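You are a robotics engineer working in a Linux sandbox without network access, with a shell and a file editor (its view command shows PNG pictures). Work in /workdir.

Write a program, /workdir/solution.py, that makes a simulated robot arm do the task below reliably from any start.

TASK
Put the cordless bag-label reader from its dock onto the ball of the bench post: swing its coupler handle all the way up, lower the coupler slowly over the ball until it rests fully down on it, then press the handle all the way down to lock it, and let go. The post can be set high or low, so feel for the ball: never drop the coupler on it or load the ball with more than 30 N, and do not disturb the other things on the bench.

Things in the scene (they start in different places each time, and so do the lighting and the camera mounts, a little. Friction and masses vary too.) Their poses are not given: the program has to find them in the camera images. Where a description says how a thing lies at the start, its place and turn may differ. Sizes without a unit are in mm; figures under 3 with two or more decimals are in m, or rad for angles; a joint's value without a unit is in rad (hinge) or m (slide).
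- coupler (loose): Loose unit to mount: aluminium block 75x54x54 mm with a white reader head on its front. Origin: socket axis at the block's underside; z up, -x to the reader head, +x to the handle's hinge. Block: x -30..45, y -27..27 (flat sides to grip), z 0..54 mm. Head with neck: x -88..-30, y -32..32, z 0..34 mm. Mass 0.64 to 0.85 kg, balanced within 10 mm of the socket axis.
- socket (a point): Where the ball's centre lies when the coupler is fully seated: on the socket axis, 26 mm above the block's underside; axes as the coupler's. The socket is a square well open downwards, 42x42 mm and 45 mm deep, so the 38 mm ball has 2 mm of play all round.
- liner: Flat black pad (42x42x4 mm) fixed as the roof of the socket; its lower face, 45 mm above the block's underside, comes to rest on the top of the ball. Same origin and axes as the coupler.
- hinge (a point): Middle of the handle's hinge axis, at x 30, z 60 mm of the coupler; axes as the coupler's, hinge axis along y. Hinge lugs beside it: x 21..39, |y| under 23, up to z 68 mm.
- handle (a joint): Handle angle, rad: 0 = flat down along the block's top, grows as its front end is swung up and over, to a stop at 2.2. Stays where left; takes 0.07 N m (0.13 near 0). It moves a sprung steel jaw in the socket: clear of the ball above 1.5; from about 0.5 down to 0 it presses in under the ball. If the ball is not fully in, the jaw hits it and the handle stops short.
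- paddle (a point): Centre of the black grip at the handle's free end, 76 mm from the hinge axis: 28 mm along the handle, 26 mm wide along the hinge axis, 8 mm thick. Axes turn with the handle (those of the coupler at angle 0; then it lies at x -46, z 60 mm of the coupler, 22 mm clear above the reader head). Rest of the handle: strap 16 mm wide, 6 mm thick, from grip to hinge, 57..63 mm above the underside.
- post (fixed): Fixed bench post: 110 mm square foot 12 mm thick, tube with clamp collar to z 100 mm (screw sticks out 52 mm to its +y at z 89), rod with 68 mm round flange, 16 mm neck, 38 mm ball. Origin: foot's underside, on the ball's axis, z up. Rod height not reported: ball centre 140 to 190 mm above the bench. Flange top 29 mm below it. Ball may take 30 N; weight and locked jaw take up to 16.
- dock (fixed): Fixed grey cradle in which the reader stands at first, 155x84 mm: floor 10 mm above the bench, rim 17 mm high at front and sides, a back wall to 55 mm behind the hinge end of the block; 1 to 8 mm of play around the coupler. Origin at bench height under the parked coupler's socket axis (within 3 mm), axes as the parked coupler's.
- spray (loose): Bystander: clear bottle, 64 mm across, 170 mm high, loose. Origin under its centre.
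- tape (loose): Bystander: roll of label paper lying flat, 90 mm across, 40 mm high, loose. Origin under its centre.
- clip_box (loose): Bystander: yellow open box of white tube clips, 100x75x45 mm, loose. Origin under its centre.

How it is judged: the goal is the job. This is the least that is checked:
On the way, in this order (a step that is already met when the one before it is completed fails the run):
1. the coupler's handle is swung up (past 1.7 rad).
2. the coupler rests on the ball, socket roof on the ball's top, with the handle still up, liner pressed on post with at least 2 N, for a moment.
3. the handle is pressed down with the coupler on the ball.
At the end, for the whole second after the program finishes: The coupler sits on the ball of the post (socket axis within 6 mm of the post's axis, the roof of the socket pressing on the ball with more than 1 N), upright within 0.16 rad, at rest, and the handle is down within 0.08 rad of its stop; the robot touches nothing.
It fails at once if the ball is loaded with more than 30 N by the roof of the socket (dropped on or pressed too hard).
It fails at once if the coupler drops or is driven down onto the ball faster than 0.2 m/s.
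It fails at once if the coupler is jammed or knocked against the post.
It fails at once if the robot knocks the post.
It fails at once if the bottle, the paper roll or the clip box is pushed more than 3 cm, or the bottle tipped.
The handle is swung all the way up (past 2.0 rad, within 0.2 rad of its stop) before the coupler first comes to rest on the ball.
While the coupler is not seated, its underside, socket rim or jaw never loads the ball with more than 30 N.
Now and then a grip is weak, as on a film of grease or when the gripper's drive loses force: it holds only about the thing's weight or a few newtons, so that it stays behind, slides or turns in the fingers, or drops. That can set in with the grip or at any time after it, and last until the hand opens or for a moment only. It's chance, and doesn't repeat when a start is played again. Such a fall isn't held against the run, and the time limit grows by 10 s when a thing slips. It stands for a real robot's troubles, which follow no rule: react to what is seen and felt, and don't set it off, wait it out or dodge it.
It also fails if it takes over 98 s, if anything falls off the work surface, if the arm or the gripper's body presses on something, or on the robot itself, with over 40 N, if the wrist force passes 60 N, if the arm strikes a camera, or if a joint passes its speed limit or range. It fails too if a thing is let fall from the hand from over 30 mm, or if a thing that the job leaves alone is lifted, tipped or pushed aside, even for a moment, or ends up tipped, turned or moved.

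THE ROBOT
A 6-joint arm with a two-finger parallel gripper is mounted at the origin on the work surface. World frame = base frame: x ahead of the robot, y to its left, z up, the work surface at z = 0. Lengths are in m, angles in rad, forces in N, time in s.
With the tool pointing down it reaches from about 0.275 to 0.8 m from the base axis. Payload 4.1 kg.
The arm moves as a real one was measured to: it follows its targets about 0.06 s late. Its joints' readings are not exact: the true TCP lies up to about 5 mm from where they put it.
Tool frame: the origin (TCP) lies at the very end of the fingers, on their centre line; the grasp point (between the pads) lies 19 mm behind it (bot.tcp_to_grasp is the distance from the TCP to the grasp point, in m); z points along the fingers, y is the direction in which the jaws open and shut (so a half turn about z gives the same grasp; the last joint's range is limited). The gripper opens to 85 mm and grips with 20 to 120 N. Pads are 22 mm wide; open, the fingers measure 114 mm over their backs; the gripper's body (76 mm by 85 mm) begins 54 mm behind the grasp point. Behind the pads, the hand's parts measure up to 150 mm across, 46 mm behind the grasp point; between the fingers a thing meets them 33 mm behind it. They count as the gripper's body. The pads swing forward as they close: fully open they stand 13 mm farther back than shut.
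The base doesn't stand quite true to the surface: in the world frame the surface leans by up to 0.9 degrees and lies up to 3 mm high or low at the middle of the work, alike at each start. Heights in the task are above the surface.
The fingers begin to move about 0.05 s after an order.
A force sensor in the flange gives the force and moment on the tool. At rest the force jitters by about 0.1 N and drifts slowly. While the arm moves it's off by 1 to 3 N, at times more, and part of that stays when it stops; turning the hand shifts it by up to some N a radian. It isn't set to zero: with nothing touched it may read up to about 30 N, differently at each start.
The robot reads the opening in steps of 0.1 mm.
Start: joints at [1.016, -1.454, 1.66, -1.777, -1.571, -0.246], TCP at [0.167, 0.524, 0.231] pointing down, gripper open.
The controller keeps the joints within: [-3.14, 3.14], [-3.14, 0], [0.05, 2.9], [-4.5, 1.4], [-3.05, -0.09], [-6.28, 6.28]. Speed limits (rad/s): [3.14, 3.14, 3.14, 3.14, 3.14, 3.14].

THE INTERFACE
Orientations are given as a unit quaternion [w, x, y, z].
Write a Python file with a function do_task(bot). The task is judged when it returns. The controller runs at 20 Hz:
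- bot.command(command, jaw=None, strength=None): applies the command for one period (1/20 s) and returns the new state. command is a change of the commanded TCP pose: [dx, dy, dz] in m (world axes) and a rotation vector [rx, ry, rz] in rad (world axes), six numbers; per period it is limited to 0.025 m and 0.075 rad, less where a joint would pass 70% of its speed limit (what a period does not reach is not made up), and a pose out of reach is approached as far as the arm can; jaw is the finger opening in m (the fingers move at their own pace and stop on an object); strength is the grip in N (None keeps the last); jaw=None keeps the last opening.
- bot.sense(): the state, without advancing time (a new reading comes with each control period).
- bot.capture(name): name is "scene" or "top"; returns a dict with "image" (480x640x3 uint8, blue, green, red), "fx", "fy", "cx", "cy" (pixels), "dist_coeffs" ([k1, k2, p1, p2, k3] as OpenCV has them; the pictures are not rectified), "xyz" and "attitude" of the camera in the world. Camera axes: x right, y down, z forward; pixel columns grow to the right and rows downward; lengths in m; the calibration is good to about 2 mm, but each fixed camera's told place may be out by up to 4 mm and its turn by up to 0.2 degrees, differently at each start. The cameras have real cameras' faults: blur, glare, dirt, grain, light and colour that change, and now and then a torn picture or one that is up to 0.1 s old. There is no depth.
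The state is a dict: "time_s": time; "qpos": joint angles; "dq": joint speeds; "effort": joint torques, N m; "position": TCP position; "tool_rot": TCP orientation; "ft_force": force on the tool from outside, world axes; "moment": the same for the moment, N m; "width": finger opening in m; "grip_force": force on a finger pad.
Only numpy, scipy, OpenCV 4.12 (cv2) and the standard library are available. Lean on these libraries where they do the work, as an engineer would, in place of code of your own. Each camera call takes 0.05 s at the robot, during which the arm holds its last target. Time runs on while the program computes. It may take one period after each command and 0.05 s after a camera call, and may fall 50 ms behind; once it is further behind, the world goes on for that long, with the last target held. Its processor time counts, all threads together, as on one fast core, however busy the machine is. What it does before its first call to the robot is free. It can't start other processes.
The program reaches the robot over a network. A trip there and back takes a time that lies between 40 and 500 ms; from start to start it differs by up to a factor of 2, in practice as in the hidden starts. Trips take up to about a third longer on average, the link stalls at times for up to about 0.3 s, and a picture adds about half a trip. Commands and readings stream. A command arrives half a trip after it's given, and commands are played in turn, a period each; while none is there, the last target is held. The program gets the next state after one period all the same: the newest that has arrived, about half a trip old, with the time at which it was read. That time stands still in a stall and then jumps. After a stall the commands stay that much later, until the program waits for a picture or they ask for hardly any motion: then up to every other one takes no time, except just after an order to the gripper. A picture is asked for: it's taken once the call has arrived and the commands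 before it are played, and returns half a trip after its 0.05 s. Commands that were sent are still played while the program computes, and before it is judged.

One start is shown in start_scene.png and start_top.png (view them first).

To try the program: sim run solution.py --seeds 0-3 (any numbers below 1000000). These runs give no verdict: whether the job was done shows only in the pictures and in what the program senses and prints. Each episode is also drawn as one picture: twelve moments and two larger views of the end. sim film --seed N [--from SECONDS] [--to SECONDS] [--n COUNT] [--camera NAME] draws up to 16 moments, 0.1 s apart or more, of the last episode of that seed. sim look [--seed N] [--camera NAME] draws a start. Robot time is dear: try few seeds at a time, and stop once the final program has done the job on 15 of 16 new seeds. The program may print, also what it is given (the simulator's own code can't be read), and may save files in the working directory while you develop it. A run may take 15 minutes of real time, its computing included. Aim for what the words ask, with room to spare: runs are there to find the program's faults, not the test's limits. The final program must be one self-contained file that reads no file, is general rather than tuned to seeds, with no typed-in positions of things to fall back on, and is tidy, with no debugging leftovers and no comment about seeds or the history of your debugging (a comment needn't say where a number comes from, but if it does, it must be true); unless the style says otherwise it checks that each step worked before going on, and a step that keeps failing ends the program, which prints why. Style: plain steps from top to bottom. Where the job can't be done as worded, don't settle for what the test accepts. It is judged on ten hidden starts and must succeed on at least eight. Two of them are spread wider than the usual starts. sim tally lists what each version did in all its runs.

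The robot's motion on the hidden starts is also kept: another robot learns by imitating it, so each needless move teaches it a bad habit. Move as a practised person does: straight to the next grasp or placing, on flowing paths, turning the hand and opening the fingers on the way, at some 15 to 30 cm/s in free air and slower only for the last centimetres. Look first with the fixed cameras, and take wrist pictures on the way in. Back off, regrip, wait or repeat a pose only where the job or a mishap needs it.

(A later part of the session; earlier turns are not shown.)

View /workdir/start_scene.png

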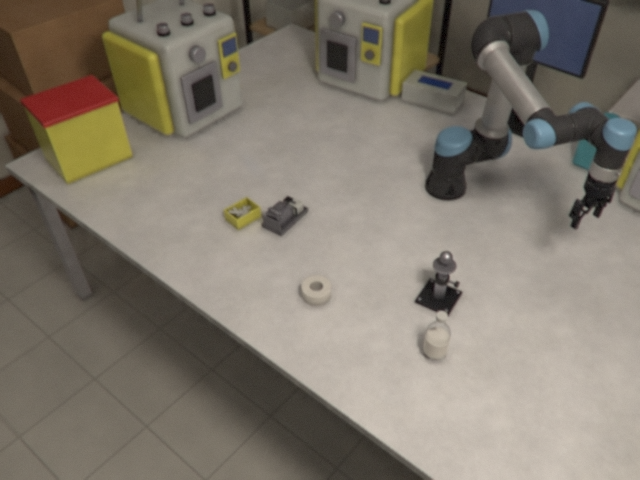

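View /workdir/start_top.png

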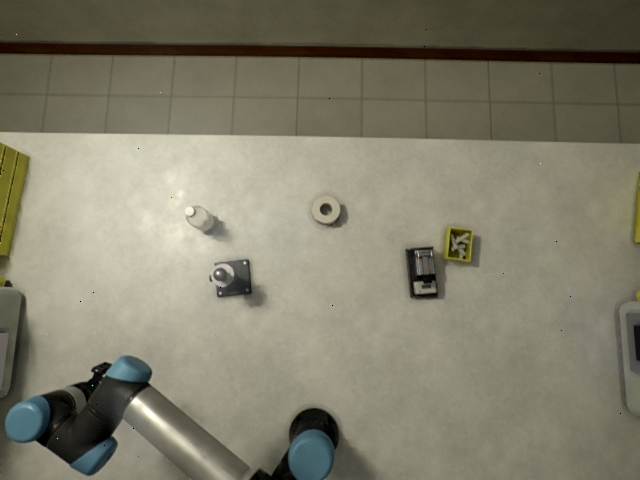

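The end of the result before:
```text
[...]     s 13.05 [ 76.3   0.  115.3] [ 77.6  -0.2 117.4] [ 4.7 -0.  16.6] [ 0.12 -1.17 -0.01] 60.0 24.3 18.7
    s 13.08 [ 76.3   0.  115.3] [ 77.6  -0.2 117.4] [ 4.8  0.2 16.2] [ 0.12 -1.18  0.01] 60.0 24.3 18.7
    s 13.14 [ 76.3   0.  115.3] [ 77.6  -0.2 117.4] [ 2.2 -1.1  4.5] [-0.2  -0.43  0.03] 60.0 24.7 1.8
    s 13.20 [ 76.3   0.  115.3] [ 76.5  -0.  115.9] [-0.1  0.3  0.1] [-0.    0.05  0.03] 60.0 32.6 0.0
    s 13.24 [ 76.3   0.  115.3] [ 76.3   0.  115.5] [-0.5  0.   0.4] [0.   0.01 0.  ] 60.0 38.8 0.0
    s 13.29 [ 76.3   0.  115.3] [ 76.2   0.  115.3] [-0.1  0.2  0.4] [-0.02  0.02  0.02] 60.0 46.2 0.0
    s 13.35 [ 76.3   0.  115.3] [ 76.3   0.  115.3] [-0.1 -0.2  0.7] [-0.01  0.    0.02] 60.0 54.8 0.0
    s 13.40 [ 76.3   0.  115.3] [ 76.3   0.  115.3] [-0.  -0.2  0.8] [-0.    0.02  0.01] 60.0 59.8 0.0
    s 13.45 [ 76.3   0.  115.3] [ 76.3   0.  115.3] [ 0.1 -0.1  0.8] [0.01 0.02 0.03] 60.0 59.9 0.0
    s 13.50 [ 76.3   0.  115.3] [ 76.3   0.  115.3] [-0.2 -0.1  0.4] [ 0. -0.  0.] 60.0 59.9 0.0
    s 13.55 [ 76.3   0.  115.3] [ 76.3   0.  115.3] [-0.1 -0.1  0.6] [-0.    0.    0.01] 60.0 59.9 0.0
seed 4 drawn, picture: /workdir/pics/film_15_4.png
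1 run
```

```bash
cd /workdir; cat > e2.py <<'E'
import pickle
def do_task(bot):
    np.set_printoptions(suppress=True,linewidth=170)
    r,q,q2=look(bot); a=Arm(bot); F=rot_z(r[2]); off=0.35*(q2-q)[:2]; org=np.array([*(r[:2]+off),0.010])
    at=lambda x,y,z: org+F@np.array([x,y,z])*MM
    def tare(n=5):
        v=[]
        for _ in range(n): a.step(); v.append([a.state['ft_force'],a.state['moment']])
        return np.mean(v,0)
    p=at(-53,0,48)
    a.glide([[p[0],p[1],0.25],p],r[2],jaw=0.046); a.hold(0.25); f0=tare(3)
    a.tag='c'; w=46; first=None
    while a.state['grip_force']<3 and w>20:
        w-=1.5 if w>27.5 else 0.2 if w>25.4 else 0.06
        a.step(jaw=w*MM,strength=20)
        if first is None and a.state['grip_force']>0.15:
            first=a.state['width']
    a.hold(.1); print('first',first,w); a.tag='s'
    u=np.linspace(0,1,40); u=u*u*(3-2*u)
    for th in [*(u*1.95),*np.arange(1.95,2.45,0.015)]: a.step(at(29-81*np.cos(th)-1,0,48+81*np.sin(th))-a.goal)
    a.hold(.4); a.hold(.5,jaw=.085)
    dump(F,org,f0,('c','s')); LOG.clear()
    a.tag='g'
    a.glide([at(-3,0,90),at(-3,0,16)],overlap=.35,speed=.2); a.hold(.2); f0=tare(3); a.hold(.6,jaw=0.04,strength=80)
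    dump(F,org,f0,('g',)); LOG.clear(); a.tag='l'
    seat=np.array([*(q[:2]+off),q2[3]-0.026])+F@np.array([-3,0,16])*MM
    top=seat[2]+0.07
    a.glide([[*a.goal[:2],top],[*seat[:2],top],seat+[0,0,.05]],overlap=.3); a.hold(.3)
    dump(F,seat,f0,('l',)); LOG.clear()
    pickle.dump([(n,bot.capture(n)) for n in ('top','scene')],open('/workdir/after.pkl','wb'))
    f0=tare(); a.tag='i'; side=0
    for k in range(500):
        f=a.state['ft_force']-f0[0]; h=a.goal[2]-seat[2]
        if np.linalg.norm(f)>2.5:
            if h<0.015 and f[2]>2.5: break
            if h<0.02 and f[2]<2.5: a.step(np.array([f[0]*2e-5,f[1]*2e-5,-1.5e-4])); continue
            a.hold(.25); f=a.state['ft_force']-f0[0]; d=f*[1,1,0]; d/=np.linalg.norm(d)
            for _ in range(4): a.step(d*0.0005)
            a.hold(.2)
        else: a.step(np.array([0,0,-0.00025 if h>0.008 else -0.00015]))
    a.hold(.4); a.hold(.6,jaw=.085)
    L=LOG[:]; LOG[:]=[l for i,l in enumerate(L) if i%8==0 or np.linalg.norm(L[min(i+3,len(L)-1)][5]['ft_force']-f0[0])>1.5]
    dump(F,seat,f0,('i',)); LOG.clear()
    org=a.goal-F@np.array([-3,0,16])*MM; a.tag=''
    a.glide([at(-3,0,100),at(10,0,150)],speed=.2); a.glide([at(112,0,150),at(112,0,112)],speed=.2,jaw=0.008); f0=tare(); a.tag='p'
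    for th in np.linspace(2.4,0.2,55): a.step(at(41-76*np.cos(th)+4*np.sin(th),0,60+74*np.sin(th)+4*np.cos(th))-a.goal)
    while (a.state['ft_force']-f0[0])[2]<7 and a.goal[2]>org[2]+.05: a.step(np.array([0,0,-.00025]))
    a.hold(.4); a.glide([a.goal+[0,0,.06]]); dump(F,org,f0,('p',))
    a.glide([[0.3,0.35,.3]]); a.hold(.3)
    pickle.dump([(n,bot.capture(n)) for n in ('top','scene')],open('/workdir/after2.pkl','wb'))
E
cat vis.py mot.py e2.py > x.py; sim run x.py --seeds 4 > log.txt; wc log.txt; head -c 29000 log.txt
```

```text
  474  8942 47193 log.txt
seed 4: ran (51.44 s, 0.16 s of it while the program computed)
  peaks (forces smoothed over 0.04 s; joint_speed as a share of its limit): {'wrist_N': 21.21, 'joint_speed': 0.25}
  printed:
    [ 0.59569669 -0.08453037 -0.07800447  0.59925121 -0.08585509] [0.5365751  0.28737139 1.25020277 0.18124517] [0.53494537 0.28879921 1.25208423 0.17979026]
    first 0.028564 25.240000000000006
    c 5.55 [-53.   0.  48.] [-53.    0.   47.9] [ 0.1 -0.3  0.6] [-0.01 -0.   -0.01] 44.5 46.0 0.0
    c 5.60 [-53.   0.  48.] [-53.   0.  48.] [0.1 0.2 0.6] [ 0.  0. -0.] 43.0 46.0 0.0
    c 5.65 [-53.   0.  48.] [-53.   0.  48.] [ 0.4 -0.2  0.1] [ 0.   -0.02 -0.02] 41.5 46.0 0.0
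    c 5.70 [-53.   0.  48.] [-53.   0.  48.] [ 0.1 -0.3  0.4] [-0.01 -0.   -0.02] 40.0 45.0 0.0
    c 5.75 [-53.   0.  48.] [-53.   0.  48.] [ 0.1 -0.2  0.1] [-0.    0.01 -0.01] 38.5 43.5 0.0
    c 5.80 [-53.   0.  48.] [-53.   0.  48.] [ 0.1 -0.4  0.2] [-0.01 -0.02 -0.01] 37.0 42.0 0.0
    c 5.85 [-53.   0.  48.] [-53.   0.  48.] [-0.  -0.   0.5] [ 0.01  0.   -0.01] 35.5 40.6 0.0
    c 5.89 [-53.   0.  48.] [-53.   0.  48.] [ 0.1 -0.2 -0.2] [-0.01  0.01 -0.  ] 34.0 39.5 0.0
    c 5.95 [-53.   0.  48.] [-53.  -0.  48.] [-0.  -0.2  0.3] [-0.02  0.01 -0.01] 32.5 37.6 0.0
    c 5.99 [-53.   0.  48.] [-53.   0.  48.] [ 0.1 -0.3  0.4] [ 0.   -0.01 -0.  ] 31.0 36.6 0.0
    c 6.04 [-53.   0.  48.] [-53.  -0.  48.] [ 0.2 -0.2  0.4] [ 0.   -0.   -0.02] 29.5 34.9 0.0
    c 6.10 [-53.   0.  48.] [-53.   0.  48.] [0.  0.1 0.2] [-0.01  0.01  0.  ] 28.0 33.0 0.0
    c 6.15 [-53.   0.  48.] [-53.  -0.  48.] [0.2 0.  0.2] [-0.01 -0.01 -0.01] 26.5 31.5 0.0
    c 6.20 [-53.   0.  48.] [-53.   0.  48.] [ 0.3 -0.1  0.5] [-0.02  0.   -0.02] 26.3 30.0 0.0
    c 6.25 [-53.   0.  48.] [-53.   -0.1  48. ] [-0.7 -2.   1.3] [-0.36  0.16 -0.03] 26.1 28.6 0.5
    c 6.29 [-53.   0.  48.] [-53.   -0.1  48. ] [-1. -4.  2.] [-0.91  0.22 -0.03] 25.9 27.5 1.5
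    c 6.35 [-53.   0.  48.] [-53.   -0.1  48.1] [-0.5 -2.   1.5] [-0.37  0.09 -0.02] 25.7 26.3 0.6
    c 6.40 [-53.   0.  48.] [-53.   -0.2  48.1] [-0.2 -2.1  1.9] [-0.39  0.12 -0.03] 25.5 26.2 0.7
    c 6.45 [-53.   0.  48.] [-53.   -0.2  48.1] [-0.1 -1.7  1.7] [-0.35  0.1  -0.02] 25.3 26.0 1.1
    c 6.50 [-53.   0.  48.] [-53.   -0.2  48.1] [-0.6 -1.7  2.1] [-0.39  0.17 -0.04] 25.2 25.8 3.6
    c 6.55 [-53.   0.  48.] [-53.   -0.2  48.1] [-0.7 -2.1  2.3] [-0.37  0.21 -0.03] 25.2 25.8 6.5
    c 6.60 [-53.   0.  48.] [-53.   -0.2  48.1] [-0.7 -1.6  2.8] [-0.37  0.23 -0.05] 25.2 25.6 9.4
    s 6.63 [-53.   0.  48.] [-53.   -0.2  48.1] [-0.9 -2.1  2.5] [-0.38  0.22 -0.04] 25.2 25.5 9.9
    s 6.69 [-53.   -0.   48.3] [-53.   -0.2  48.1] [-0.7 -1.8  2.5] [-0.38  0.25 -0.03] 25.2 25.5 10.7
    s 6.75 [-53.   -0.   49.2] [-53.   -0.2  48.1] [-0.7 -1.8  2.3] [-0.37  0.22 -0.03] 25.2 25.5 10.7
    s 6.79 [-53.    0.   50.7] [-53.   -0.2  48.1] [-1.  -2.   2.6] [-0.37  0.24 -0.04] 25.2 25.5 10.7
    s 6.85 [-52.9   0.   52.6] [-53.   -0.2  48.2] [ 0.5 -1.8 -0.3] [-0.37 -0.08 -0.03] 25.2 25.5 10.6
    s 6.90 [-52.7  -0.   55.1] [-53.   -0.1  48.6] [ 1.6 -1.6 -0.9] [-0.35 -0.22 -0.04] 25.2 25.5 10.6
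    s 6.95 [-52.4   0.   58. ] [-53.   -0.1  49.7] [ 1.5 -1.5 -0.9] [-0.36 -0.24 -0.04] 25.2 25.5 10.6
    s 7.00 [-51.9  -0.   61.4] [-53.   -0.1  51.3] [ 1.7 -2.  -2.1] [-0.31 -0.27 -0.05] 25.2 25.5 10.6
    s 7.05 [-51.2   0.   65.1] [-52.9  -0.   53.5] [ 1.4 -1.1 -2. ] [-0.23 -0.26 -0.05] 25.2 25.5 10.6
    s 7.10 [-50.2  -0.   69.1] [-52.7  -0.   56.1] [ 1.  -1.6 -2.5] [-0.21 -0.2  -0.03] 25.2 25.5 10.6
    s 7.15 [-48.9   0.   73.4] [-52.3  -0.   59.2] [ 1.4 -1.9 -2.6] [-0.19 -0.19 -0.03] 25.2 25.5 10.6
    s 7.20 [-47.3  -0.   77.9] [-51.7  -0.   62.6] [ 0.9 -1.5 -2.8] [-0.2  -0.14 -0.02] 25.2 25.5 10.6
    s 7.25 [-45.3   0.   82.5] [-50.9  -0.   66.5] [ 0.6 -1.1 -2.8] [-0.2  -0.05 -0.02] 25.2 25.5 10.6
    s 7.29 [-42.9   0.   87.2] [-50.   -0.   69.9] [ 1.5 -1.4 -2.2] [-0.22 -0.02 -0.03] 25.2 25.5 10.7
    s 7.34 [-40.    0.   91.9] [-48.7  -0.   74.2] [ 0.4 -0.9 -2.3] [-0.25  0.08 -0.03] 25.2 25.5 10.7
    s 7.39 [-36.8  -0.   96.6] [-47.   -0.1  78.7] [-0.2 -1.9 -2.6] [-0.28  0.16 -0.03] 25.2 25.5 10.8
    s 7.44 [-33.1  -0.  101.1] [-44.9  -0.1  83.4] [-1.2 -1.8 -2.8] [-0.34  0.22 -0.03] 25.2 25.5 11.0
    s 7.49 [-29.1  -0.  105.5] [-42.4  -0.1  88.1] [-1.5 -1.9 -2. ] [-0.38  0.34 -0.05] 25.2 25.5 11.1
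    s 7.55 [-24.7  -0.  109.5] [-39.   -0.1  93.6] [-0.8 -1.9 -1.3] [-0.42  0.37 -0.05] 25.2 25.5 11.3
    s 7.60 [-19.9   0.  113.3] [-35.6  -0.1  98.2] [-0.7 -1.4 -1.7] [-0.4   0.34 -0.02] 25.2 25.5 11.5
    s 7.63 [-14.9  -0.  116.7] [-33.1  -0.1 101.2] [-1.7 -1.3 -2.3] [-0.36  0.4  -0.01] 25.2 25.5 11.6
    s 7.70 [ -9.7  -0.  119.7] [-27.5  -0.1 106.9] [-0.4 -0.9 -2. ] [-0.25  0.41 -0.03] 25.2 25.5 11.8
    s 7.74 [ -4.2   0.  122.3] [-23.8  -0.1 110.1] [-1.  -1.4 -2.1] [-0.19  0.45 -0.03] 25.2 25.5 11.8
    s 7.80 [  1.3   0.  124.5] [-18.2  -0.  114.4] [-0.4 -0.9 -2.7] [-0.11  0.45 -0.03] 25.2 25.5 11.9
    s 7.85 [  6.8   0.  126.2] [-13.   -0.  117.7] [-1.2 -0.6 -1.8] [-0.06  0.5  -0.02] 25.2 25.5 11.8
    s 7.90 [ 12.4  -0.  127.5] [ -7.7   0.  120.5] [-1.   0.5 -2.1] [-0.05  0.5  -0.  ] 25.2 25.5 11.7
    s 7.95 [ 17.8   0.  128.4] [ -2.3  -0.1 123. ] [-4.4  0.7  2.2] [-0.13  1.14 -0.01] 25.2 25.5 12.1
    s 7.99 [ 23.1  -0.  128.8] [  2.4  -0.1 124.9] [-4.6  0.3  3.5] [-0.2   1.24 -0.01] 25.2 25.5 12.2
    s 8.05 [ 28.1  -0.  129. ] [  8.9  -0.1 126.9] [-4.2 -1.5  5.6] [-0.17  1.3  -0.  ] 25.2 25.5 12.4
    s 8.09 [ 32.9  -0.  128.9] [ 13.6  -0.2 128. ] [-4.9 -2.   5.6] [-0.15  1.28 -0.02] 25.2 25.5 12.5
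    s 8.15 [ 37.3  -0.  128.5] [ 19.9  -0.2 129. ] [-4.3 -1.9  8.6] [-0.15  1.25 -0.01] 25.2 25.5 12.8
    s 8.20 [ 41.4   0.  127.9] [ 25.2  -0.2 129.5] [-3.5 -1.3  8.4] [-0.11  1.12 -0.01] 25.2 25.5 13.0
    s 8.24 [ 45.1   0.  127.2] [ 29.4  -0.2 129.7] [-3.3 -0.8 10.1] [-0.11  1.09 -0.  ] 25.2 25.5 13.3
    s 8.28 [ 48.4   0.  126.4] [ 33.4  -0.2 129.6] [-3.3 -0.7 11. ] [-0.11  1.   -0.01] 25.2 25.5 13.5
    s 8.34 [ 51.3   0.  125.6] [ 38.6  -0.2 129.3] [-3.3 -0.6 11.3] [-0.13  0.89  0.  ] 25.2 25.5 13.9
    s 8.40 [ 53.6  -0.  124.8] [ 43.3  -0.2 128.6] [-2.9 -0.8 11.6] [-0.15  0.73 -0.02] 25.2 25.5 14.3
    s 8.45 [ 55.5  -0.  124.2] [ 46.9  -0.2 128. ] [-2.7 -0.8 12.7] [-0.14  0.66 -0.03] 25.2 25.5 14.6
    s 8.50 [ 56.9   0.  123.7] [ 50.1  -0.2 127.3] [-2.2 -0.5 12.3] [-0.12  0.48 -0.01] 25.2 25.5 14.8
    s 8.55 [ 57.7   0.  123.4] [ 52.8  -0.3 126.6] [-1.4 -1.2 13.3] [-0.21  0.46  0.  ] 25.2 25.5 15.2
    s 8.60 [ 58.   -0.  123.2] [ 55.   -0.3 126. ] [-0.8 -1.2 13.2] [-0.06  0.34  0.03] 25.2 25.5 15.4
    s 8.65 [ 58.   -0.  123.2] [ 56.7  -0.3 125.4] [ 0.5 -1.1 13.7] [-0.03  0.19  0.03] 25.2 25.5 15.4
    s 8.69 [ 59.1  -0.  122.8] [ 57.7  -0.3 125. ] [ 0.9 -1.1 14.6] [-0.22  0.14 -0.01] 25.2 25.5 15.7
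    s 8.75 [ 60.2  -0.  122.3] [ 58.5  -0.3 124.8] [ 0.  -1.  14.3] [-0.19  0.19  0.01] 25.2 25.5 15.7
    s 8.79 [ 61.3   0.  121.8] [ 58.7  -0.3 124.7] [ 0.2 -1.5 13.9] [-0.22  0.09 -0.02] 25.2 25.5 15.6
    s 8.84 [ 62.4   0.  121.3] [ 59.1  -0.3 124.6] [-0.7 -1.5 14.2] [-0.25  0.26 -0.02] 25.2 25.5 15.7
    s 8.90 [ 63.5  -0.  120.8] [ 60.3  -0.3 124.1] [ 0.9 -0.6 15.1] [-0.23  0.07  0.  ] 25.2 25.5 15.8
    s 8.94 [ 64.6  -0.  120.2] [ 61.2  -0.3 123.8] [ 0.5 -0.9 14. ] [-0.14  0.09  0.03] 25.2 25.5 15.8
    s 9.00 [ 65.7   0.  119.7] [ 62.5  -0.3 123.2] [ 0.8 -1.3 13.6] [-0.27  0.03  0.01] 25.2 25.5 15.9
    s 9.04 [ 66.8  -0.  119.1] [ 63.5  -0.3 122.8] [ 0.4 -0.6 13.7] [-0.09 -0.05  0.02] 25.2 25.5 15.7
    s 9.09 [ 67.8   0.  118.5] [ 64.6  -0.3 122.3] [ 1.7 -1.2 14.2] [-0.15 -0.15  0.02] 25.2 25.5 15.7
    s 9.15 [ 68.9   0.  117.9] [ 65.9  -0.3 121.7] [ 0.7 -0.4 14.6] [-0.17 -0.02  0.01] 25.2 25.5 16.0
    s 9.20 [ 69.9  -0.  117.3] [ 67.   -0.3 121.1] [ 0.8 -0.2 14.9] [-0.04 -0.16  0.02] 25.2 25.5 16.0
    s 9.25 [ 71.    0.  116.7] [ 68.1  -0.3 120.6] [ 2.3 -1.  14.5] [-0.08 -0.3   0.01] 25.2 25.5 16.0
    s 9.30 [ 72.   0. 116.] [ 69.2  -0.3 120. ] [ 2.4 -1.5 15.5] [-0.24 -0.38 -0.  ] 25.2 25.5 16.2
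    s 9.35 [ 73.   -0.  115.3] [ 70.2  -0.3 119.4] [ 2.3 -1.2 16.4] [-0.23 -0.44 -0.  ] 25.2 25.5 16.3
    s 9.40 [ 74.   -0.  114.7] [ 71.3  -0.3 118.8] [ 2.6 -0.8 15.7] [-0.2  -0.51  0.01] 25.2 25.5 16.3
    s 9.45 [ 75.  -0. 114.] [ 72.4  -0.3 118.2] [ 3.4 -1.3 15. ] [-0.3  -0.55  0.02] 25.2 25.5 16.2
    s 9.49 [ 76.    0.  113.2] [ 73.2  -0.3 117.6] [ 3.  -0.4 14.9] [-0.03 -0.54  0.01] 25.2 25.5 16.2
    s 9.55 [ 77.    0.  112.5] [ 74.4  -0.3 116.9] [ 2.9 -1.5 14.2] [-0.31 -0.5   0.01] 25.2 25.5 16.2
    s 9.59 [ 77.9  -0.  111.8] [ 75.3  -0.3 116.3] [ 3.5 -1.7 16.2] [-0.24 -0.75  0.01] 25.2 25.5 16.4
    s 9.65 [ 78.9   0.  111. ] [ 76.5  -0.3 115.5] [ 4.2 -1.7 14.1] [-0.22 -0.69  0.01] 25.2 25.5 16.1
    s 9.70 [ 79.8  -0.  110.3] [ 77.5  -0.3 114.8] [ 3.7 -1.7 15. ] [-0.34 -0.8   0.03] 25.2 25.5 16.4
    s 9.74 [ 80.7   0.  109.5] [ 78.3  -0.3 114.2] [ 3.7 -2.2 14. ] [-0.33 -0.76  0.03] 25.2 25.5 16.3
    s 9.78 [ 81.7  -0.  108.7] [ 79.1  -0.3 113.6] [ 4.9 -1.8 15.2] [-0.25 -0.97  0.02] 25.2 25.5 16.4
    s 9.85 [ 82.6   0.  107.9] [ 80.4  -0.3 112.6] [ 3.8 -1.8 14.1] [-0.26 -0.86  0.01] 25.2 25.5 16.5
    s 9.90 [ 83.5   0.  107. ] [ 81.3  -0.3 111.8] [ 3.  -1.4 14.1] [-0.13 -0.89 -0.02] 25.2 25.5 16.5
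    s 9.95 [ 84.3  -0.  106.2] [ 82.3  -0.3 111. ] [ 4.9 -1.6 13.9] [-0.11 -1.03 -0.01] 25.2 25.5 16.4
    s 9.99 [ 85.2   0.  105.3] [ 83.   -0.3 110.4] [ 4.8 -1.3 14.6] [-0.29 -1.08  0.02] 25.2 25.5 16.6
    s 10.05 [ 86.1  -0.  104.5] [ 84.1  -0.3 109.4] [ 4.2 -0.8 14. ] [-0.19 -1.13  0.01] 25.2 25.5 16.6
    s 10.10 [ 86.9  -0.  103.6] [ 84.9  -0.3 108.5] [ 5.1 -0.3 12.8] [-0.11 -1.09  0.01] 25.2 25.5 16.5
    s 10.14 [ 87.7   0.  102.7] [ 85.6  -0.3 107.7] [ 4.9 -0.5 13. ] [-0.12 -1.01  0.02] 25.2 25.5 16.5
    s 10.19 [ 88.5   0.  101.8] [ 86.4  -0.2 106.8] [ 4.7  0.  12.3] [-0.1  -1.01  0.02] 25.2 25.5 16.4
    s 10.25 [ 89.3  -0.  100.9] [ 87.4  -0.2 105.7] [ 4.1 -0.3 10.6] [-0.02 -0.83  0.01] 25.2 25.5 16.3
    s 10.30 [ 90.1  -0.  100. ] [ 88.1  -0.2 104.7] [ 4.  -0.8 10.5] [-0.08 -0.86  0.02] 25.2 25.5 16.3
    s 10.35 [ 90.1  -0.  100. ] [ 89.   -0.2 104. ] [ 1.1  0.3 15.4] [ 0.09 -0.15  0.01] 25.2 25.5 16.6
    s 10.40 [ 90.1  -0.  100. ] [ 90.   -0.3 103.4] [ 0.6 -0.3 17.9] [-0.12 -0.14 -0.  ] 25.2 25.5 16.9
    s 10.45 [ 90.1  -0.  100. ] [ 90.9  -0.3 102.8] [ 3.  -0.3 21.2] [-0.04 -0.65 -0.01] 25.2 25.5 17.1
    s 10.50 [ 90.1  -0.  100. ] [ 91.5  -0.3 102.5] [ 2.1 -0.4 18.6] [ 0.02 -0.44  0.02] 25.2 25.5 16.7
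    s 10.55 [ 90.1  -0.  100. ] [ 91.5  -0.3 102.4] [ 2.7 -0.3 20.9] [-0.04 -0.54 -0.01] 25.2 25.5 17.0
    s 10.60 [ 90.1  -0.  100. ] [ 91.5  -0.3 102.4] [ 2.7 -0.3 20.4] [-0.03 -0.52  0.  ] 25.2 25.5 16.9
    s 10.65 [ 90.1  -0.  100. ] [ 91.5  -0.3 102.4] [ 2.3 -0.3 20.2] [-0.05 -0.5   0.02] 25.2 25.5 16.9
    s 10.69 [ 90.1  -0.  100. ] [ 91.5  -0.3 102.4] [ 2.4 -0.3 20.2] [-0.04 -0.51 -0.01] 25.2 25.5 16.9
    s 10.74 [ 90.1  -0.  100. ] [ 91.5  -0.3 102.4] [ 2.4 -0.2 20.2] [-0.04 -0.51  0.01] 85.0 25.5 16.9
    s 10.80 [ 90.1  -0.  100. ] [ 91.5  -0.3 102.4] [ 2.5 -0.4 20.4] [-0.05 -0.52  0.01] 85.0 25.5 16.9
    s 10.85 [ 90.1  -0.  100. ] [ 91.5  -0.3 102.4] [ 2.3  0.1 20.1] [-0.05 -0.51 -0.  ] 85.0 25.5 16.9
    s 10.90 [ 90.1  -0.  100. ] [ 91.3  -0.3 102.3] [-1.9 -0.4  2. ] [-0.01  0.15 -0.01] 85.0 26.8 0.0
    s 10.95 [ 90.1  -0.  100. ] [ 90.3  -0.  100.7] [ 0.4 -0.2 -0.1] [ 0.01  0.04 -0.01] 85.0 33.7 0.0
    s 11.00 [ 90.1  -0.  100. ] [ 90.1   0.  100.1] [ 0.5 -0.4  0.1] [-0.02  0.   -0.01] 85.0 41.3 0.0
    s 11.04 [ 90.1  -0.  100. ] [ 90.1   0.  100. ] [-0.2 -0.4  0.4] [-0.02 -0.01 -0.  ] 85.0 47.4 0.0
    s 11.10 [ 90.1  -0.  100. ] [ 90.1  -0.  100. ] [ 0.1 -0.4  0.4] [-0.    0.   -0.01] 85.0 56.1 0.0
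    s 11.14 [ 90.1  -0.  100. ] [ 90.1  -0.  100. ] [ 0.4 -0.6  0.3] [-0.02 -0.   -0.02] 85.0 62.2 0.0
    s 11.20 [ 90.1  -0.  100. ] [ 90.1  -0.  100. ] [ 0.3 -0.4  0.1] [-0.01  0.   -0.01] 85.0 70.4 0.0
    g 11.24 [88.8 -0.  99.8] [ 90.1  -0.  100. ] [-0.4  0.  -0.4] [-0.   -0.01 -0.01] 85.0 76.1 0.0
    g 11.30 [85.  -0.  99.4] [ 90.1  -0.  100. ] [-0.4 -0.1 -0.1] [-0.   -0.   -0.01] 85.0 83.6 0.0
    g 11.35 [79.2 -0.  98.8] [ 90.1  -0.  100. ] [ 0.2 -0.2 -0.4] [-0.01 -0.04  0.01] 85.0 85.0 0.0
    g 11.40 [71.8  0.  98. ] [89.5 -0.1 99.8] [ 0.6  0.4 -0.4] [ 0.02 -0.11 -0.01] 85.0 85.0 0.0
    g 11.45 [63.1 -0.  97.1] [87.2 -0.1 99.6] [ 1.6  0.8 -0.4] [-0.01 -0.16  0.01] 85.0 85.0 0.0
    g 11.49 [53.7 -0.  96.1] [83.6 -0.1 99.2] [ 1.5  0.2 -1.1] [-0.03 -0.12 -0.  ] 85.0 85.0 0.0
    g 11.55 [43.8 -0.  95. ] [76.3 -0.  98.4] [ 0.7  0.4 -0.8] [-0.   -0.11  0.02] 85.0 85.0 0.0
    g 11.60 [33.9 -0.  92.4] [68.4 -0.  97.5] [ 0.3  0.1 -1.4] [ 0.02 -0.08  0.  ] 85.0 85.0 0.0
    g 11.64 [24.4 -0.  86.9] [61.  -0.  96.7] [ 1.6 -0.4 -1.7] [ 0.01 -0.08  0.01] 85.0 85.0 0.0
    g 11.70 [15.7 -0.  79.1] [49.8 -0.  95.6] [ 0.2  0.3 -1.3] [-0.02 -0.01  0.01] 85.0 85.0 0.0
    g 11.75 [ 8.3 -0.  69.8] [40. -0. 94.] [ 0.3  0.8 -0.3] [-0.01  0.02  0.  ] 85.0 85.0 0.0
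    g 11.80 [ 2.4 -0.  59.5] [30.5 -0.1 90.4] [ 0.7 -0.   0.8] [ 0.    0.03 -0.02] 85.0 85.0 0.0
    g 11.85 [-1.5 -0.  49.2] [21.4 -0.1 84.2] [-0.6 -1.1  1.3] [-0.01  0.03 -0.01] 85.0 85.0 0.0
    g 11.90 [-3.  -0.  39.3] [13.1 -0.1 75.8] [-1.6 -1.2  1.1] [-0.01  0.08  0.01] 85.0 85.0 0.0
    g 11.95 [-3.  -0.  30.5] [ 6.2 -0.  66. ] [-1.4 -0.5  1.4] [-0.01  0.11 -0.  ] 85.0 85.0 0.0
    g 11.99 [-3.  -0.  23.2] [ 1.7 -0.  57.4] [ 0.  -0.7  0.6] [-0.01  0.09 -0.  ] 85.0 85.0 0.0
    g 12.05 [-3.  -0.  18.2] [-2.1  0.  45.4] [-1.3 -1.  -0.4] [-0.    0.11  0.  ] 85.0 85.0 0.0
    g 12.10 [-3. -0. 16.] [-3.1  0.  35.9] [-0.6 -0.6 -0.2] [ 0.    0.05 -0.  ] 85.0 85.0 0.0
    g 12.14 [-3. -0. 16.] [-3.2  0.  28.9] [-0.1 -0.4 -0.9] [0.02 0.02 0.  ] 85.0 85.0 0.0
    g 12.19 [-3. -0. 16.] [-3.3  0.  22. ] [-0.2  0.3 -0.9] [-0.02 -0.01  0.01] 85.0 85.0 0.0
    g 12.25 [-3. -0. 16.] [-3.3  0.1 17.2] [ 0.2  0.9 -1.7] [0.   0.01 0.  ] 85.0 85.0 0.0
    g 12.30 [-3. -0. 16.] [-3.3  0.1 15.7] [-0.2 -0.5 -1.1] [-0.01 -0.02  0.  ] 85.0 85.0 0.0
    g 12.35 [-3. -0. 16.] [-3.2  0.  15.6] [ 0.3 -0.   0.2] [-0.01 -0.   -0.  ] 85.0 85.0 0.0
    g 12.40 [-3. -0. 16.] [-3.1  0.  15.8] [ 0.2 -0.2  0.2] [-0.01  0.   -0.01] 85.0 85.0 0.0
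    g 12.45 [-3. -0. 16.] [-3.   0.  15.9] [-0.1  0.  -0.2] [ 0.01 -0.01  0.01] 85.0 85.0 0.0
    g 12.50 [-3. -0. 16.] [-3.  0. 16.] [-0.1  0.2  0. ] [ 0.  0. -0.] 85.0 85.0 0.0
    g 12.55 [-3. -0. 16.] [-3.  0. 16.] [ 0.2  0.2 -0.3] [-0.01 -0.02  0.01] 40.0 85.0 0.0
    g 12.60 [-3. -0. 16.] [-3.  0. 16.] [ 0.1  0.1 -0.3] [ 0.01 -0.    0.  ] 40.0 85.0 0.0
    g 12.65 [-3. -0. 16.] [-3.  0. 16.] [ 0.2  0.3 -0.1] [-0.    0.    0.01] 40.0 85.0 0.0
    g 12.69 [-3. -0. 16.] [-3.  0. 16.] [ 0.   0.1 -0.1] [-0.   -0.01  0.  ] 40.0 84.5 0.0
    g 12.75 [-3. -0. 16.] [-3.  0. 16.] [-0.2  0.1  0.1] [0.   0.   0.02] 40.0 77.3 0.0
    g 12.79 [-3. -0. 16.] [-3.  0. 16.] [0.2 0.2 0. ] [ 0.   -0.01  0.02] 40.0 71.6 0.0
    g 12.85 [-3. -0. 16.] [-3.  0. 16.] [-0.2  0.1  0.1] [ 0.   -0.01 -0.01] 40.0 63.5 0.0
    g 12.90 [-3. -0. 16.] [-3.  0. 16.] [-0.   0.2 -0. ] [-0.01 -0.   -0.  ] 40.0 56.1 0.0
    g 12.95 [-3. -0. 16.] [-2.7 -0.2 16.4] [-1.4  0.7  8.5] [-0.26  0.39  0.04] 40.0 53.0 89.9
    g 13.00 [-3. -0. 16.] [-2.7 -0.2 16.3] [-0.  -0.2  3.8] [-0.36  0.04  0.01] 40.0 53.0 88.8
    g 13.05 [-3. -0. 16.] [-2.7 -0.2 16.3] [-0.1 -0.3  3.7] [-0.37 -0.01  0.01] 40.0 53.0 88.8
    g 13.08 [-3. -0. 16.] [-2.7 -0.2 16.3] [-0.  -0.1  3.4] [-0.37 -0.01  0.02] 40.0 53.0 88.8
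    l 13.14 [  87.9 -366.2 -142.4] [  88.2 -366.3 -143.5] [0.1 0.  3.5] [-0.34 -0.05  0.04] 40.0 53.0 88.6
    l 13.20 [  87.9 -366.2 -138.5] [  88.1 -366.3 -143.6] [ 1.5 -0.3 -0.6] [-0.32 -0.39  0.07] 40.0 53.7 31.1
    l 13.24 [  87.9 -366.2 -132.3] [  88.1 -366.3 -143.6] [ 0.7 -0.   0.9] [-0.28 -0.29  0.03] 40.0 53.7 21.8
    l 13.29 [  87.9 -366.2 -124.1] [  87.9 -366.2 -143.3] [ 0.4  0.  -2.5] [-0.37 -0.11  0.03] 40.0 53.7 20.4
    l 13.35 [  87.9 -366.2 -114.2] [  87.6 -366.2 -141.1] [-1.3 -0.5 -2.6] [-0.42 -0.03  0.03] 40.0 53.7 18.9
    l 13.40 [  87.9 -366.2 -102.7] [  87.5 -366.2 -136.5] [-1.  -0.5 -3.3] [-0.37 -0.    0.02] 40.0 53.7 16.1
    l 13.45 [  87.9 -366.2  -90. ] [  87.5 -366.2 -129.6] [ 0.6 -0.8 -2. ] [-0.3  -0.02  0.03] 40.0 53.7 12.6
    l 13.50 [  87.9 -366.2  -76.4] [  87.6 -366.2 -120.6] [-1.2 -0.9 -2.5] [-0.23 -0.02 -0.  ] 40.0 53.7 9.3
    l 13.55 [  87.9 -366.2  -62. ] [  87.7 -366.2 -110. ] [ 0.4 -1.3 -2.3] [-0.28 -0.04 -0.01] 40.0 52.8 15.7
    l 13.59 [  87.9 -366.2  -47.2] [  87.7 -366.2 -100.1] [-0.7  0.5 -1.7] [-0.02 -0.02 -0.01] 40.0 46.5 0.0
    l 13.65 [  87.9 -366.2  -32.2] [  87.8 -366.2  -84.8] [-0.8 -0.  -1.8] [ 0.   -0.02  0.01] 40.0 40.3 0.0
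    l 13.70 [  87.9 -366.2  -17.3] [  87.9 -366.2  -70.8] [-0.8  0.8 -1.3] [-0.01 -0.02  0.01] 40.0 40.0 0.0
    l 13.74 [  87.9 -366.2   -2.8] [  87.9 -366.2  -58.7] [-0.8 -1.1 -1.1] [-0.04 -0.01  0.01] 40.0 40.0 0.0
    l 13.80 [  87.9 -366.2   11.2] [  88.  -366.2  -41.3] [ 0.1 -1.1 -1.2] [-0.01 -0.03 -0.01] 40.0 40.0 0.0
    l 13.84 [  87.9 -366.2   24.3] [  88.  -366.2  -28.8] [ 1.  -0.4 -0.3] [ 0.01 -0.02 -0.  ] 40.0 40.0 0.0
    l 13.90 [  87.9 -365.9   36.2] [  88.  -366.2  -11.5] [ 0.2  0.7 -1.1] [ 0.01 -0.01 -0.01] 40.0 40.0 0.0
    l 13.94 [  87.4 -364.2   46.8] [  88.  -366.2    0.5] [-0.3 -0.6 -1. ] [-0.   -0.03  0.  ] 40.0 40.0 0.0
    l 13.99 [  86.7 -361.1   55.7] [  88.1 -366.2   14.3] [0.1 0.4 0.3] [-0.01 -0.02  0.01] 40.0 40.0 0.0
    l 14.05 [  85.6 -356.7   62.6] [  88.  -366.    29.2] [-0.4  0.7 -0.3] [-0.03 -0.    0.  ] 40.0 40.0 0.0
    l 14.10 [  84.3 -351.    67.4] [  87.8 -365.2   40.6] [ 0.6  0.9 -0.9] [-0.07 -0.02 -0.01] 40.0 40.0 0.0
    l 14.15 [  82.6 -344.1   69.8] [  87.3 -363.    50.5] [0.7 0.4 0. ] [-0.09 -0.03 -0.  ] 40.0 40.0 0.0
    l 14.19 [  80.7 -336.2   70. ] [  86.6 -360.1   57.5] [ 0.3 -0.4  0.4] [-0.08 -0.03  0.  ] 40.0 40.0 0.0
    l 14.25 [  78.6 -327.2   70. ] [  85.3 -354.5   64.8] [ 0.4 -1.2 -0.4] [-0.06 -0.02 -0.  ] 40.0 40.0 0.0
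    l 14.29 [  76.2 -317.4   70. ] [  84.1 -349.5   68.2] [-0.6 -1.3 -0.8] [-0.07 -0.01  0.01] 40.0 40.0 0.0
    l 14.35 [  73.6 -306.7   70. ] [  82.1 -341.1   70.2] [-0.6 -0.5 -0. ] [-0.03 -0.02  0.  ] 40.0 40.0 0.0
    l 14.40 [  70.9 -295.2   70. ] [  80.  -332.7   70.2] [ 1.3 -1.7 -0.5] [-0.04 -0.02  0.  ] 40.0 40.0 0.0
    l 14.45 [  68.  -283.1   70. ] [  77.7 -323.4   70.1] [ 0.4 -2.3  0.6] [-0.06 -0.02  0.02] 40.0 40.0 0.0
    l 14.50 [  64.9 -270.3   70. ] [  75.2 -313.2   70. ] [-0.2 -1.9  1.4] [-0.06 -0.02 -0.01] 40.0 40.0 0.0
    l 14.55 [  61.7 -257.1   70. ] [  72.6 -302.2   70. ] [ 0.1 -0.4  0.3] [-0.04 -0.02  0.01] 40.0 40.0 0.0
    l 14.59 [  58.5 -243.4   70. ] [  70.2 -292.4   70. ] [-0.6 -1.3  0.3] [-0.06 -0.01  0.  ] 40.0 40.0 0.0
    l 14.64 [  55.1 -229.4   70. ] [  67.3 -280.1   70. ] [-0.3 -0.4 -0.5] [-0.02  0.   -0.  ] 40.0 40.0 0.0
    l 14.70 [  51.7 -215.1   70. ] [  63.7 -265.1   70. ] [-1.6 -0.3 -1.4] [-0.04 -0.01 -0.01] 40.0 40.0 0.0
    l 14.75 [  48.2 -200.7   70. ] [  60.5 -251.7   70. ] [ 0.5 -0.8 -0.8] [-0.05 -0.01 -0.  ] 40.0 40.0 0.0
    l 14.79 [  44.7 -186.1   70. ] [  57.7 -240.2   70. ] [ 0.1 -1.1 -0.9] [-0.01 -0.02  0.01] 40.0 40.0 0.0
    l 14.84 [  41.2 -171.5   70. ] [  54.4 -226.1   70. ] [ 1.  -0.5 -0.6] [ 0.01 -0.02 -0.01] 40.0 40.0 0.0
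    l 14.90 [  37.7 -157.    70. ] [  50.3 -209.4   70. ] [ 0.9  0.1 -2.2] [-0.03 -0.01  0.  ] 40.0 40.0 0.0
    l 14.94 [  34.3 -142.7   70. ] [  47.4 -197.3   70. ] [-0.7 -0.3 -1.6] [-0.03 -0.03  0.  ] 40.0 40.0 0.0
    l 15.00 [  30.9 -128.5   70. ] [  43.3 -180.3   70. ] [-0.1 -1.2 -0.6] [-0.02 -0.    0.01] 40.0 40.0 0.0
    l 15.04 [  27.5 -114.7   70. ] [  40.4 -168.1   70. ] [-0.1 -1.  -0.2] [-0.02 -0.    0.01] 40.0 40.0 0.0
    l 15.10 [  24.3 -101.3   70. ] [  36.4 -151.3   70. ] [-0.3  0.5 -1.1] [-0.   -0.    0.01] 40.0 40.0 0.0
    l 15.14 [ 21.2 -88.3  70. ] [  33.5 -139.3   70. ] [ 0.2  0.7 -2.7] [-0.02 -0.01  0.01] 40.0 40.0 0.0
    l 15.20 [ 18.2 -75.9  70. ] [  29.6 -123.    70. ] [ 0.5 -0.9 -0.8] [-0.03  0.    0.  ] 40.0 40.0 0.0
    l 15.25 [ 15.4 -64.2  70. ] [  26.3 -109.3   70. ] [ 0.8 -1.   0.2] [ 0.01 -0.01  0.  ] 40.0 40.0 0.0
    l 15.30 [ 12.8 -53.1  70. ] [ 23.1 -96.   70. ] [ 0.9  0.9 -0.7] [ 0.02 -0.01  0.01] 40.0 40.0 0.0
    l 15.35 [ 10.3 -42.9  70. ] [ 20.  -83.3  70. ] [ 0.5 -1.7 -1. ] [ 0.02  0.02 -0.  ] 40.0 40.0 0.0
    l 15.40 [  8.1 -33.6  70. ] [ 17.1 -71.2  70. ] [ 0.6 -1.4 -0.6] [0.03 0.01 0.  ] 40.0 40.0 0.0
    l 15.45 [  6.1 -25.2  70. ] [ 14.4 -59.7  70. ] [-0.4  0.5  0.6] [ 0.03  0.01 -0.01] 40.0 40.0 0.0
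    l 15.50 [  4.3 -17.9  69.5] [ 11.8 -49.   70. ] [-0.6  0.3 -0.5] [0.01 0.01 0.  ] 40.0 40.0 0.0
    l 15.55 [  2.8 -11.7  68. ] [  9.4 -39.1  70. ] [-0.2 -0.8 -0.7] [0.02 0.01 0.01] 40.0 40.0 0.0
    l 15.60 [ 1.6 -6.8 65.8] [  7.2 -30.2  70. ] [-0.1  0.9  0.1] [ 0.04 -0.    0.  ] 40.0 40.0 0.0
    l 15.64 [ 0.7 -3.1 63.1] [  5.6 -23.5  69.9] [ 0.2 -0.4  0.4] [ 0.02 -0.    0.01] 40.0 40.0 0.0
    l 15.70 [ 0.2 -0.8 60.1] [  3.7 -15.3  68.9] [-0.7 -0.2  0.4] [ 0.06  0.   -0.  ] 40.0 40.0 0.0
    l 15.74 [ 0.  -0.  57.1] [  2.6 -10.5  67.6] [-0.6 -0.3 -0.8] [0.05 0.03 0.01] 40.0 40.0 0.0
    l 15.79 [-0.   0.  54.4] [ 1.4 -5.8 65.3] [-0.8 -0.1  0.3] [0.04 0.01 0.01] 40.0 40.0 0.0
    l 15.84 [-0.   0.  52.1] [ 0.6 -2.5 62.5] [-1.2  0.2 -0.5] [0.05 0.03 0.  ] 40.0 40.0 0.0
    l 15.90 [-0.   0.  50.6] [ 0.  -0.4 58.9] [-0.1 -0.2  0. ] [ 0.07  0.02 -0.01] 40.0 40.0 0.0
    l 15.95 [-0.  0. 50.] [-0.1  0.1 56. ] [-0.1 -0.2 -1.3] [ 0.02 -0.01 -0.  ] 40.0 40.0 0.0
    l 15.98 [-0.  0. 50.] [-0.1  0.1 54.3] [-0.6 -0.4 -1.2] [-0.01  0.    0.  ] 40.0 40.0 0.0
    l 15.98 [-0.  0. 50.] [-0.1  0.1 54.3] [-0.6 -0.4 -1.2] [-0.01  0.    0.  ] 40.0 40.0 0.0
    l 16.10 [-0.  0. 50.] [-0.1  0.  50.3] [-0.6 -0.4 -0.7] [-0.01  0.01 -0.  ] 40.0 40.0 0.0
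    l 16.15 [-0.  0. 50.] [-0.1 -0.  49.9] [-0.7 -0.3 -0.1] [-0.01  0.01 -0.  ] 40.0 40.0 0.0
    l 16.20 [-0.  0. 50.] [-0.  -0.  49.9] [-0.9 -0.2 -0.5] [-0.01  0.    0.  ] 40.0 40.0 0.0
    l 16.25 [-0.  0. 50.] [-0.  0. 50.] [-1.  -0.3 -0.4] [-0.01  0.    0.01] 40.0 40.0 0.0
    l 16.30 [-0.  0. 50.] [-0.  0. 50.] [-0.7 -0.4 -0.4] [-0.01 -0.   -0.  ] 40.0 40.0 0.0
    i 17.21 [-0.  0. 49.] [ 0.   0.  49.8] [ 0.1 -0.  -0.1] [0. 0. 0.] 40.0 40.0 0.0
    i 17.59 [-0.  0. 47.] [-0.  -0.  47.8] [0.8 0.7 0.1] [ 0.03 -0.01  0.  ] 40.0 40.0 0.0
    i 18.01 [-0.  0. 45.] [-0.   0.  45.8] [ 1.   0.3 -0. ] [ 0.03 -0.02 -0.01] 40.0 40.0 0.0
    i 18.41 [-0.  0. 43.] [-0.   0.  43.8] [ 0.9 -0.4  0.4] [-0.01 -0.03  0.01] 40.0 40.0 0.0
    i 18.81 [-0.  0. 41.] [-0.  -0.  41.8] [ 0.6 -0.  -0. ] [ 0.01  0.01 -0.  ] 40.0 40.0 0.0
    i 19.21 [-0.  0. 39.] [-0.  -0.  39.8] [0.4 0.3 0. ] [ 0.02 -0.01  0.01] 40.0 40.0 0.0
    i 19.60 [-0.  0. 37.] [-0.  -0.  37.8] [0.4 0.5 0.3] [ 0.01 -0.01 -0.01] 40.0 40.0 0.0
    i 20.01 [-0.  0. 35.] [-0.  -0.  35.8] [0.8 0.6 0. ] [ 0.01 -0.   -0.01] 40.0 40.0 0.0
    i 20.41 [-0.  0. 33.] [-0.   0.  33.8] [1.  0.7 0.2] [ 0.02 -0.   -0.  ] 40.0 40.0 0.0
    i 20.81 [-0.  0. 31.] [-0.   0.  31.8] [0.3 0.2 0.2] [ 0.   -0.01 -0.01] 40.0 40.0 0.0
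    i 21.21 [-0.  0. 29.] [-0.  -0.  29.8] [0.  0.1 0.3] [ 0.01  0.01 -0.02] 40.0 40.0 0.0
    i 21.61 [-0.  0. 27.] [-0.  -0.  27.8] [0.  0.5 0.4] [ 0.05 -0.   -0.02] 40.0 40.0 0.0
    i 22.01 [-0.  0. 25.] [-0.  -0.  25.8] [0.7 1.  0.4] [ 0.02 -0.02 -0.02] 40.0 40.0 0.0
    i 22.11 [-0.   0.  24.5] [-0.  -0.  25.3] [0.8 0.7 0.2] [ 0.02 -0.   -0.01] 40.0 40.0 0.0
    i 22.41 [-0.  0. 23.] [-0.  -0.  23.8] [0.6 1.2 0.3] [ 0.02 -0.02 -0.01] 40.0 40.0 0.0
    i 22.81 [-0.  0. 21.] [-0.  -0.  21.8] [0.2 0.4 0.2] [ 0.02 -0.02  0.  ] 40.0 40.0 0.0
    i 23.21 [-0.  0. 19.] [-0.  -0.  19.8] [0.4 0.5 0.6] [0. 0. 0.] 40.0 40.0 0.0
    i 23.61 [-0.  0. 17.] [-0.  -0.  17.8] [ 0.5  0.1 -0. ] [-0.01 -0.01 -0.01] 40.0 40.0 0.0
    i 24.00 [-0.  0. 15.] [-0.   0.  15.9] [0.2 0.3 0.4] [ 0.01 -0.   -0.01] 40.0 40.0 0.0
    i 24.41 [-0.  0. 13.] [-0.  -0.  13.8] [0.4 0.5 0.4] [ 0.01 -0.01 -0.01] 40.0 40.0 0.0
    i 24.81 [-0.  0. 11.] [-0.   0.  11.8] [0.7 0.5 0.4] [ 0.02 -0.02 -0.  ] 40.0 40.0 0.0
    i 25.21 [-0.  0.  9.] [-0.   0.   9.8] [0.8 0.8 0.1] [ 0.01 -0.01 -0.02] 40.0 40.0 0.0
    i 25.60 [-0.   0.   7.4] [-0.  -0.   7.9] [0.4 0.3 0.2] [ 0.01 -0.01 -0.01] 40.0 40.0 0.0
    i 26.01 [-0.   0.   6.2] [-0.  -0.   6.7] [0.4 0.9 0.8] [-0.01 -0.   -0.  ] 40.0 40.0 0.0
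    i 26.39 [-0.  0.  5.] [-0.  -0.   5.5] [ 0.5  0.5 -0.3] [-0.02 -0.02 -0.  ] 40.0 40.0 0.0
    i 26.81 [-0.   0.   3.8] [-0.  -0.   4.3] [0.2 0.6 0.1] [-0.01 -0.02 -0.02] 40.0 40.0 0.0
    i 27.21 [-0.   0.   2.6] [-0.  -0.   3.1] [0.8 0.7 0.7] [-0.01 -0.01 -0.01] 40.0 40.0 0.0
    i 27.60 [-0.   0.   1.4] [-0.  -0.   1.9] [0.4 0.5 0.7] [-0.01 -0.01 -0.02] 40.0 40.0 0.0
    i 28.01 [-0.   0.   0.2] [-0.  -0.   0.7] [0.5 0.1 0.4] [-0.02 -0.01 -0.02] 40.0 40.0 0.0
    i 28.40 [-0.  0. -1.] [-0.  -0.  -0.5] [ 0.7 -0.4  0.4] [-0.04 -0.01  0.02] 40.0 40.0 0.0
    i 28.81 [-0.   0.  -2.2] [-0.  -0.  -1.7] [0.6 0.1 0.4] [-0.02 -0.01  0.01] 40.0 40.0 0.0
    i 29.21 [-0.   0.  -3.4] [-0.  -0.  -2.9] [ 0.5  0.8 -0. ] [-0.    0.   -0.01] 40.0 40.0 0.0
    i 29.61 [-0.   0.  -4.6] [-0.  -0.  -4.1] [ 0.2  0.3 -0. ] [ 0.01 -0.01 -0.01] 40.0 40.0 0.0
    i 30.01 [-0.   0.  -5.8] [-0.  -0.  -5.3] [ 0.4 -0.   0.1] [ 0.   -0.03 -0.01] 40.0 40.0 0.0
    i 30.40 [-0.  0. -7.] [-0.  -0.  -6.5] [ 0.5  0.6 -0.6] [ 0.01 -0.04 -0.  ] 40.0 40.0 0.0
    i 30.81 [-0.   0.  -8.2] [-0.  -0.  -7.7] [ 0.3  0.6 -0. ] [ 0.02 -0.01  0.01] 40.0 40.0 0.0
    i 31.21 [-0.   0.  -9.4] [-0.  -0.  -8.9] [ 0.5  0.5 -0.5] [ 0.02 -0.01 -0.01] 40.0 40.0 0.0
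    i 31.61 [ -0.    0.  -10.6] [ -0.   -0.  -10.1] [ 0.3  0.1 -0.2] [-0.01  0.    0.  ] 40.0 40.0 0.0
    i 32.00 [ -0.    0.  -11.8] [ -0.   -0.  -11.3] [ 0.4 -0.2  0.2] [-0.   -0.01 -0.  ] 40.0 40.0 0.0
    i 32.41 [ -0.   0. -13.] [ -0.   -0.  -12.5] [ 0.3  0.4 -0.4] [ 0.   -0.   -0.01] 40.0 40.0 0.0
    i 32.81 [ -0.    0.  -14.2] [ -0.   -0.  -13.7] [-0.   0.3 -0. ] [-0.01  0.   -0.02] 40.0 40.0 0.0
    i 33.20 [ -0.    0.  -15.4] [ -0.   -0.  -14.9] [0.3 0.2 0.1] [0.02 0.01 0.01] 40.0 40.0 0.0
    i 33.59 [ -0.    0.  -16.6] [ -0.   -0.  -16.1] [ 0.4  0.4 -0.4] [ 0.01 -0.01 -0.02] 40.0 40.0 0.0
    i 33.84 [ -0.    0.  -17.8] [ -0.   -0.  -16.8] [ 0.9  0.3 -0. ] [-0.01 -0.02  0.  ] 40.0 40.0 0.0
    i 34.40 [ -0.   0. -19.] [ -0.   -0.  -17.9] [ 0.5  0.3 -0. ] [-0.   -0.01  0.01] 40.0 40.0 0.0
    i 34.81 [ -0.    0.  -20.2] [ -0.   -0.  -19.1] [ 0.7  0.2 -0.4] [ 0.   -0.01  0.  ] 40.0 40.0 0.0
    i 35.21 [ -0.    0.  -21.4] [ -0.   -0.  -20.3] [0.5 0.  0. ] [ 0.01 -0.01 -0.  ] 40.0 40.0 0.0
    i 35.61 [ -0.    0.  -22.6] [ -0.   -0.  -21.5] [ 0.4  0.1 -0.3] [-0.01 -0.01  0.02] 40.0 40.0 0.0
    i 35.66 [ -0.    0.  -22.8] [ -0.   -0.  -21.7] [0.3 0.4 0.1] [-0.   -0.02 -0.01] 40.0 40.0 0.0
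    i 35.70 [ -0.    0.  -22.9] [ -0.   -0.  -21.8] [ 0.3  0.2 -0.2] [-0.01 -0.   -0.  ] 40.0 40.0 0.0
    i 35.76 [ -0.    0.  -23.1] [ -0.  -0. -22.] [0.3 0.5 0.8] [-0.01  0.02 -0.01] 40.0 40.0 0.4
    i 35.80 [ -0.    0.  -23.2] [ -0.  -0. -22.] [-0.7  0.3  2.6] [-0.16  0.33 -0.03] 40.0 40.0 1.4
    i 35.86 [ -0.    0.  -23.2] [  0.    0.  -22.1] [-1.6 -0.5  4.9] [-0.3   0.58 -0.07] 40.0 40.0 2.4
    i 35.91 [ -0.    0.  -23.2] [  0.    0.  -22.1] [-2.6 -0.8  6.4] [-0.44  0.79 -0.07] 40.0 40.0 3.2
    i 35.95 [ -0.    0.  -23.2] [  0.    0.  -22.1] [-3.3 -1.   8. ] [-0.56  0.97 -0.08] 40.0 40.0 4.0
    i 36.01 [ -0.    0.  -23.2] [  0.    0.  -22.1] [-4.1 -1.7 10.1] [-0.7   1.27 -0.08] 40.0 40.0 5.0
    i 36.06 [ -0.    0.  -23.2] [  0.1   0.  -22.2] [-4.9 -1.4 11.7] [-0.81  1.47 -0.13] 40.0 40.0 5.8
    i 36.11 [ -0.    0.  -23.2] [  0.1   0.  -22.2] [-5.9 -1.6 13.7] [-0.94  1.69 -0.16] 40.0 40.0 6.7
    i 36.15 [ -0.    0.  -23.2] [  0.1   0.  -22.2] [-6.4 -1.8 14.7] [-1.05  1.87 -0.16] 40.0 40.0 7.3
    i 36.21 [ -0.    0.  -23.2] [  0.1   0.  -22.2] [-6.4 -2.2 14.1] [-1.01  1.84 -0.18] 40.0 40.0 7.1
    i 36.26 [ -0.    0.  -23.2] [  0.1   0.  -22.2] [-6.2 -2.1 13.9] [-1.01  1.81 -0.14] 85.0 40.0 7.0
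    i 36.40 [ -0.    0.  -23.2] [  0.1   0.2 -22.3] [0.2 1.6 1. ] [ 0.24  0.04 -0.01] 85.0 42.5 0.3
    i 36.80 [ -0.    0.  -23.2] [ -0.   -0.  -23.2] [ 0.7  0.1 -0. ] [-0.01 -0.01 -0.  ] 85.0 85.0 0.0
    p 38.86 [ 99.7   0.  107. ] [111.9  -0.1 111.8] [-0.8 -0.3 -0. ] [ 0.    0.1  -0.02] 8.0 8.0 0.0
    p 38.91 [ 97.7   0.  109.3] [111.9  -0.1 111.7] [-1.   0.1  0.1] [-0.01  0.1   0.  ] 8.0 8.0 0.0
    p 38.96 [ 95.6   0.  111.5] [111.7   0.1 111.7] [3.9 0.5 2.3] [ 0.16 -0.52  0.  ] 8.0 8.0 0.0
    p 39.00 [ 93.4  -0.  113.7] [107.   -0.2 109.7] [ 1.1 -0.9  1.4] [-0.12 -0.18 -0.01] 8.0 8.0 0.0
    p 39.06 [ 91.1   0.  115.7] [ 98.8  -0.  108. ] [-1.8 -0.  -0.6] [ 0.05  0.31 -0.  ] 8.0 8.0 0.0
    p 39.11 [ 88.7  -0.  117.6] [ 96.2   0.  110.2] [0.2 0.3 0.9] [ 0.01  0.07 -0.01] 8.0 8.0 0.0
    p 39.15 [ 86.3   0.  119.5] [
```

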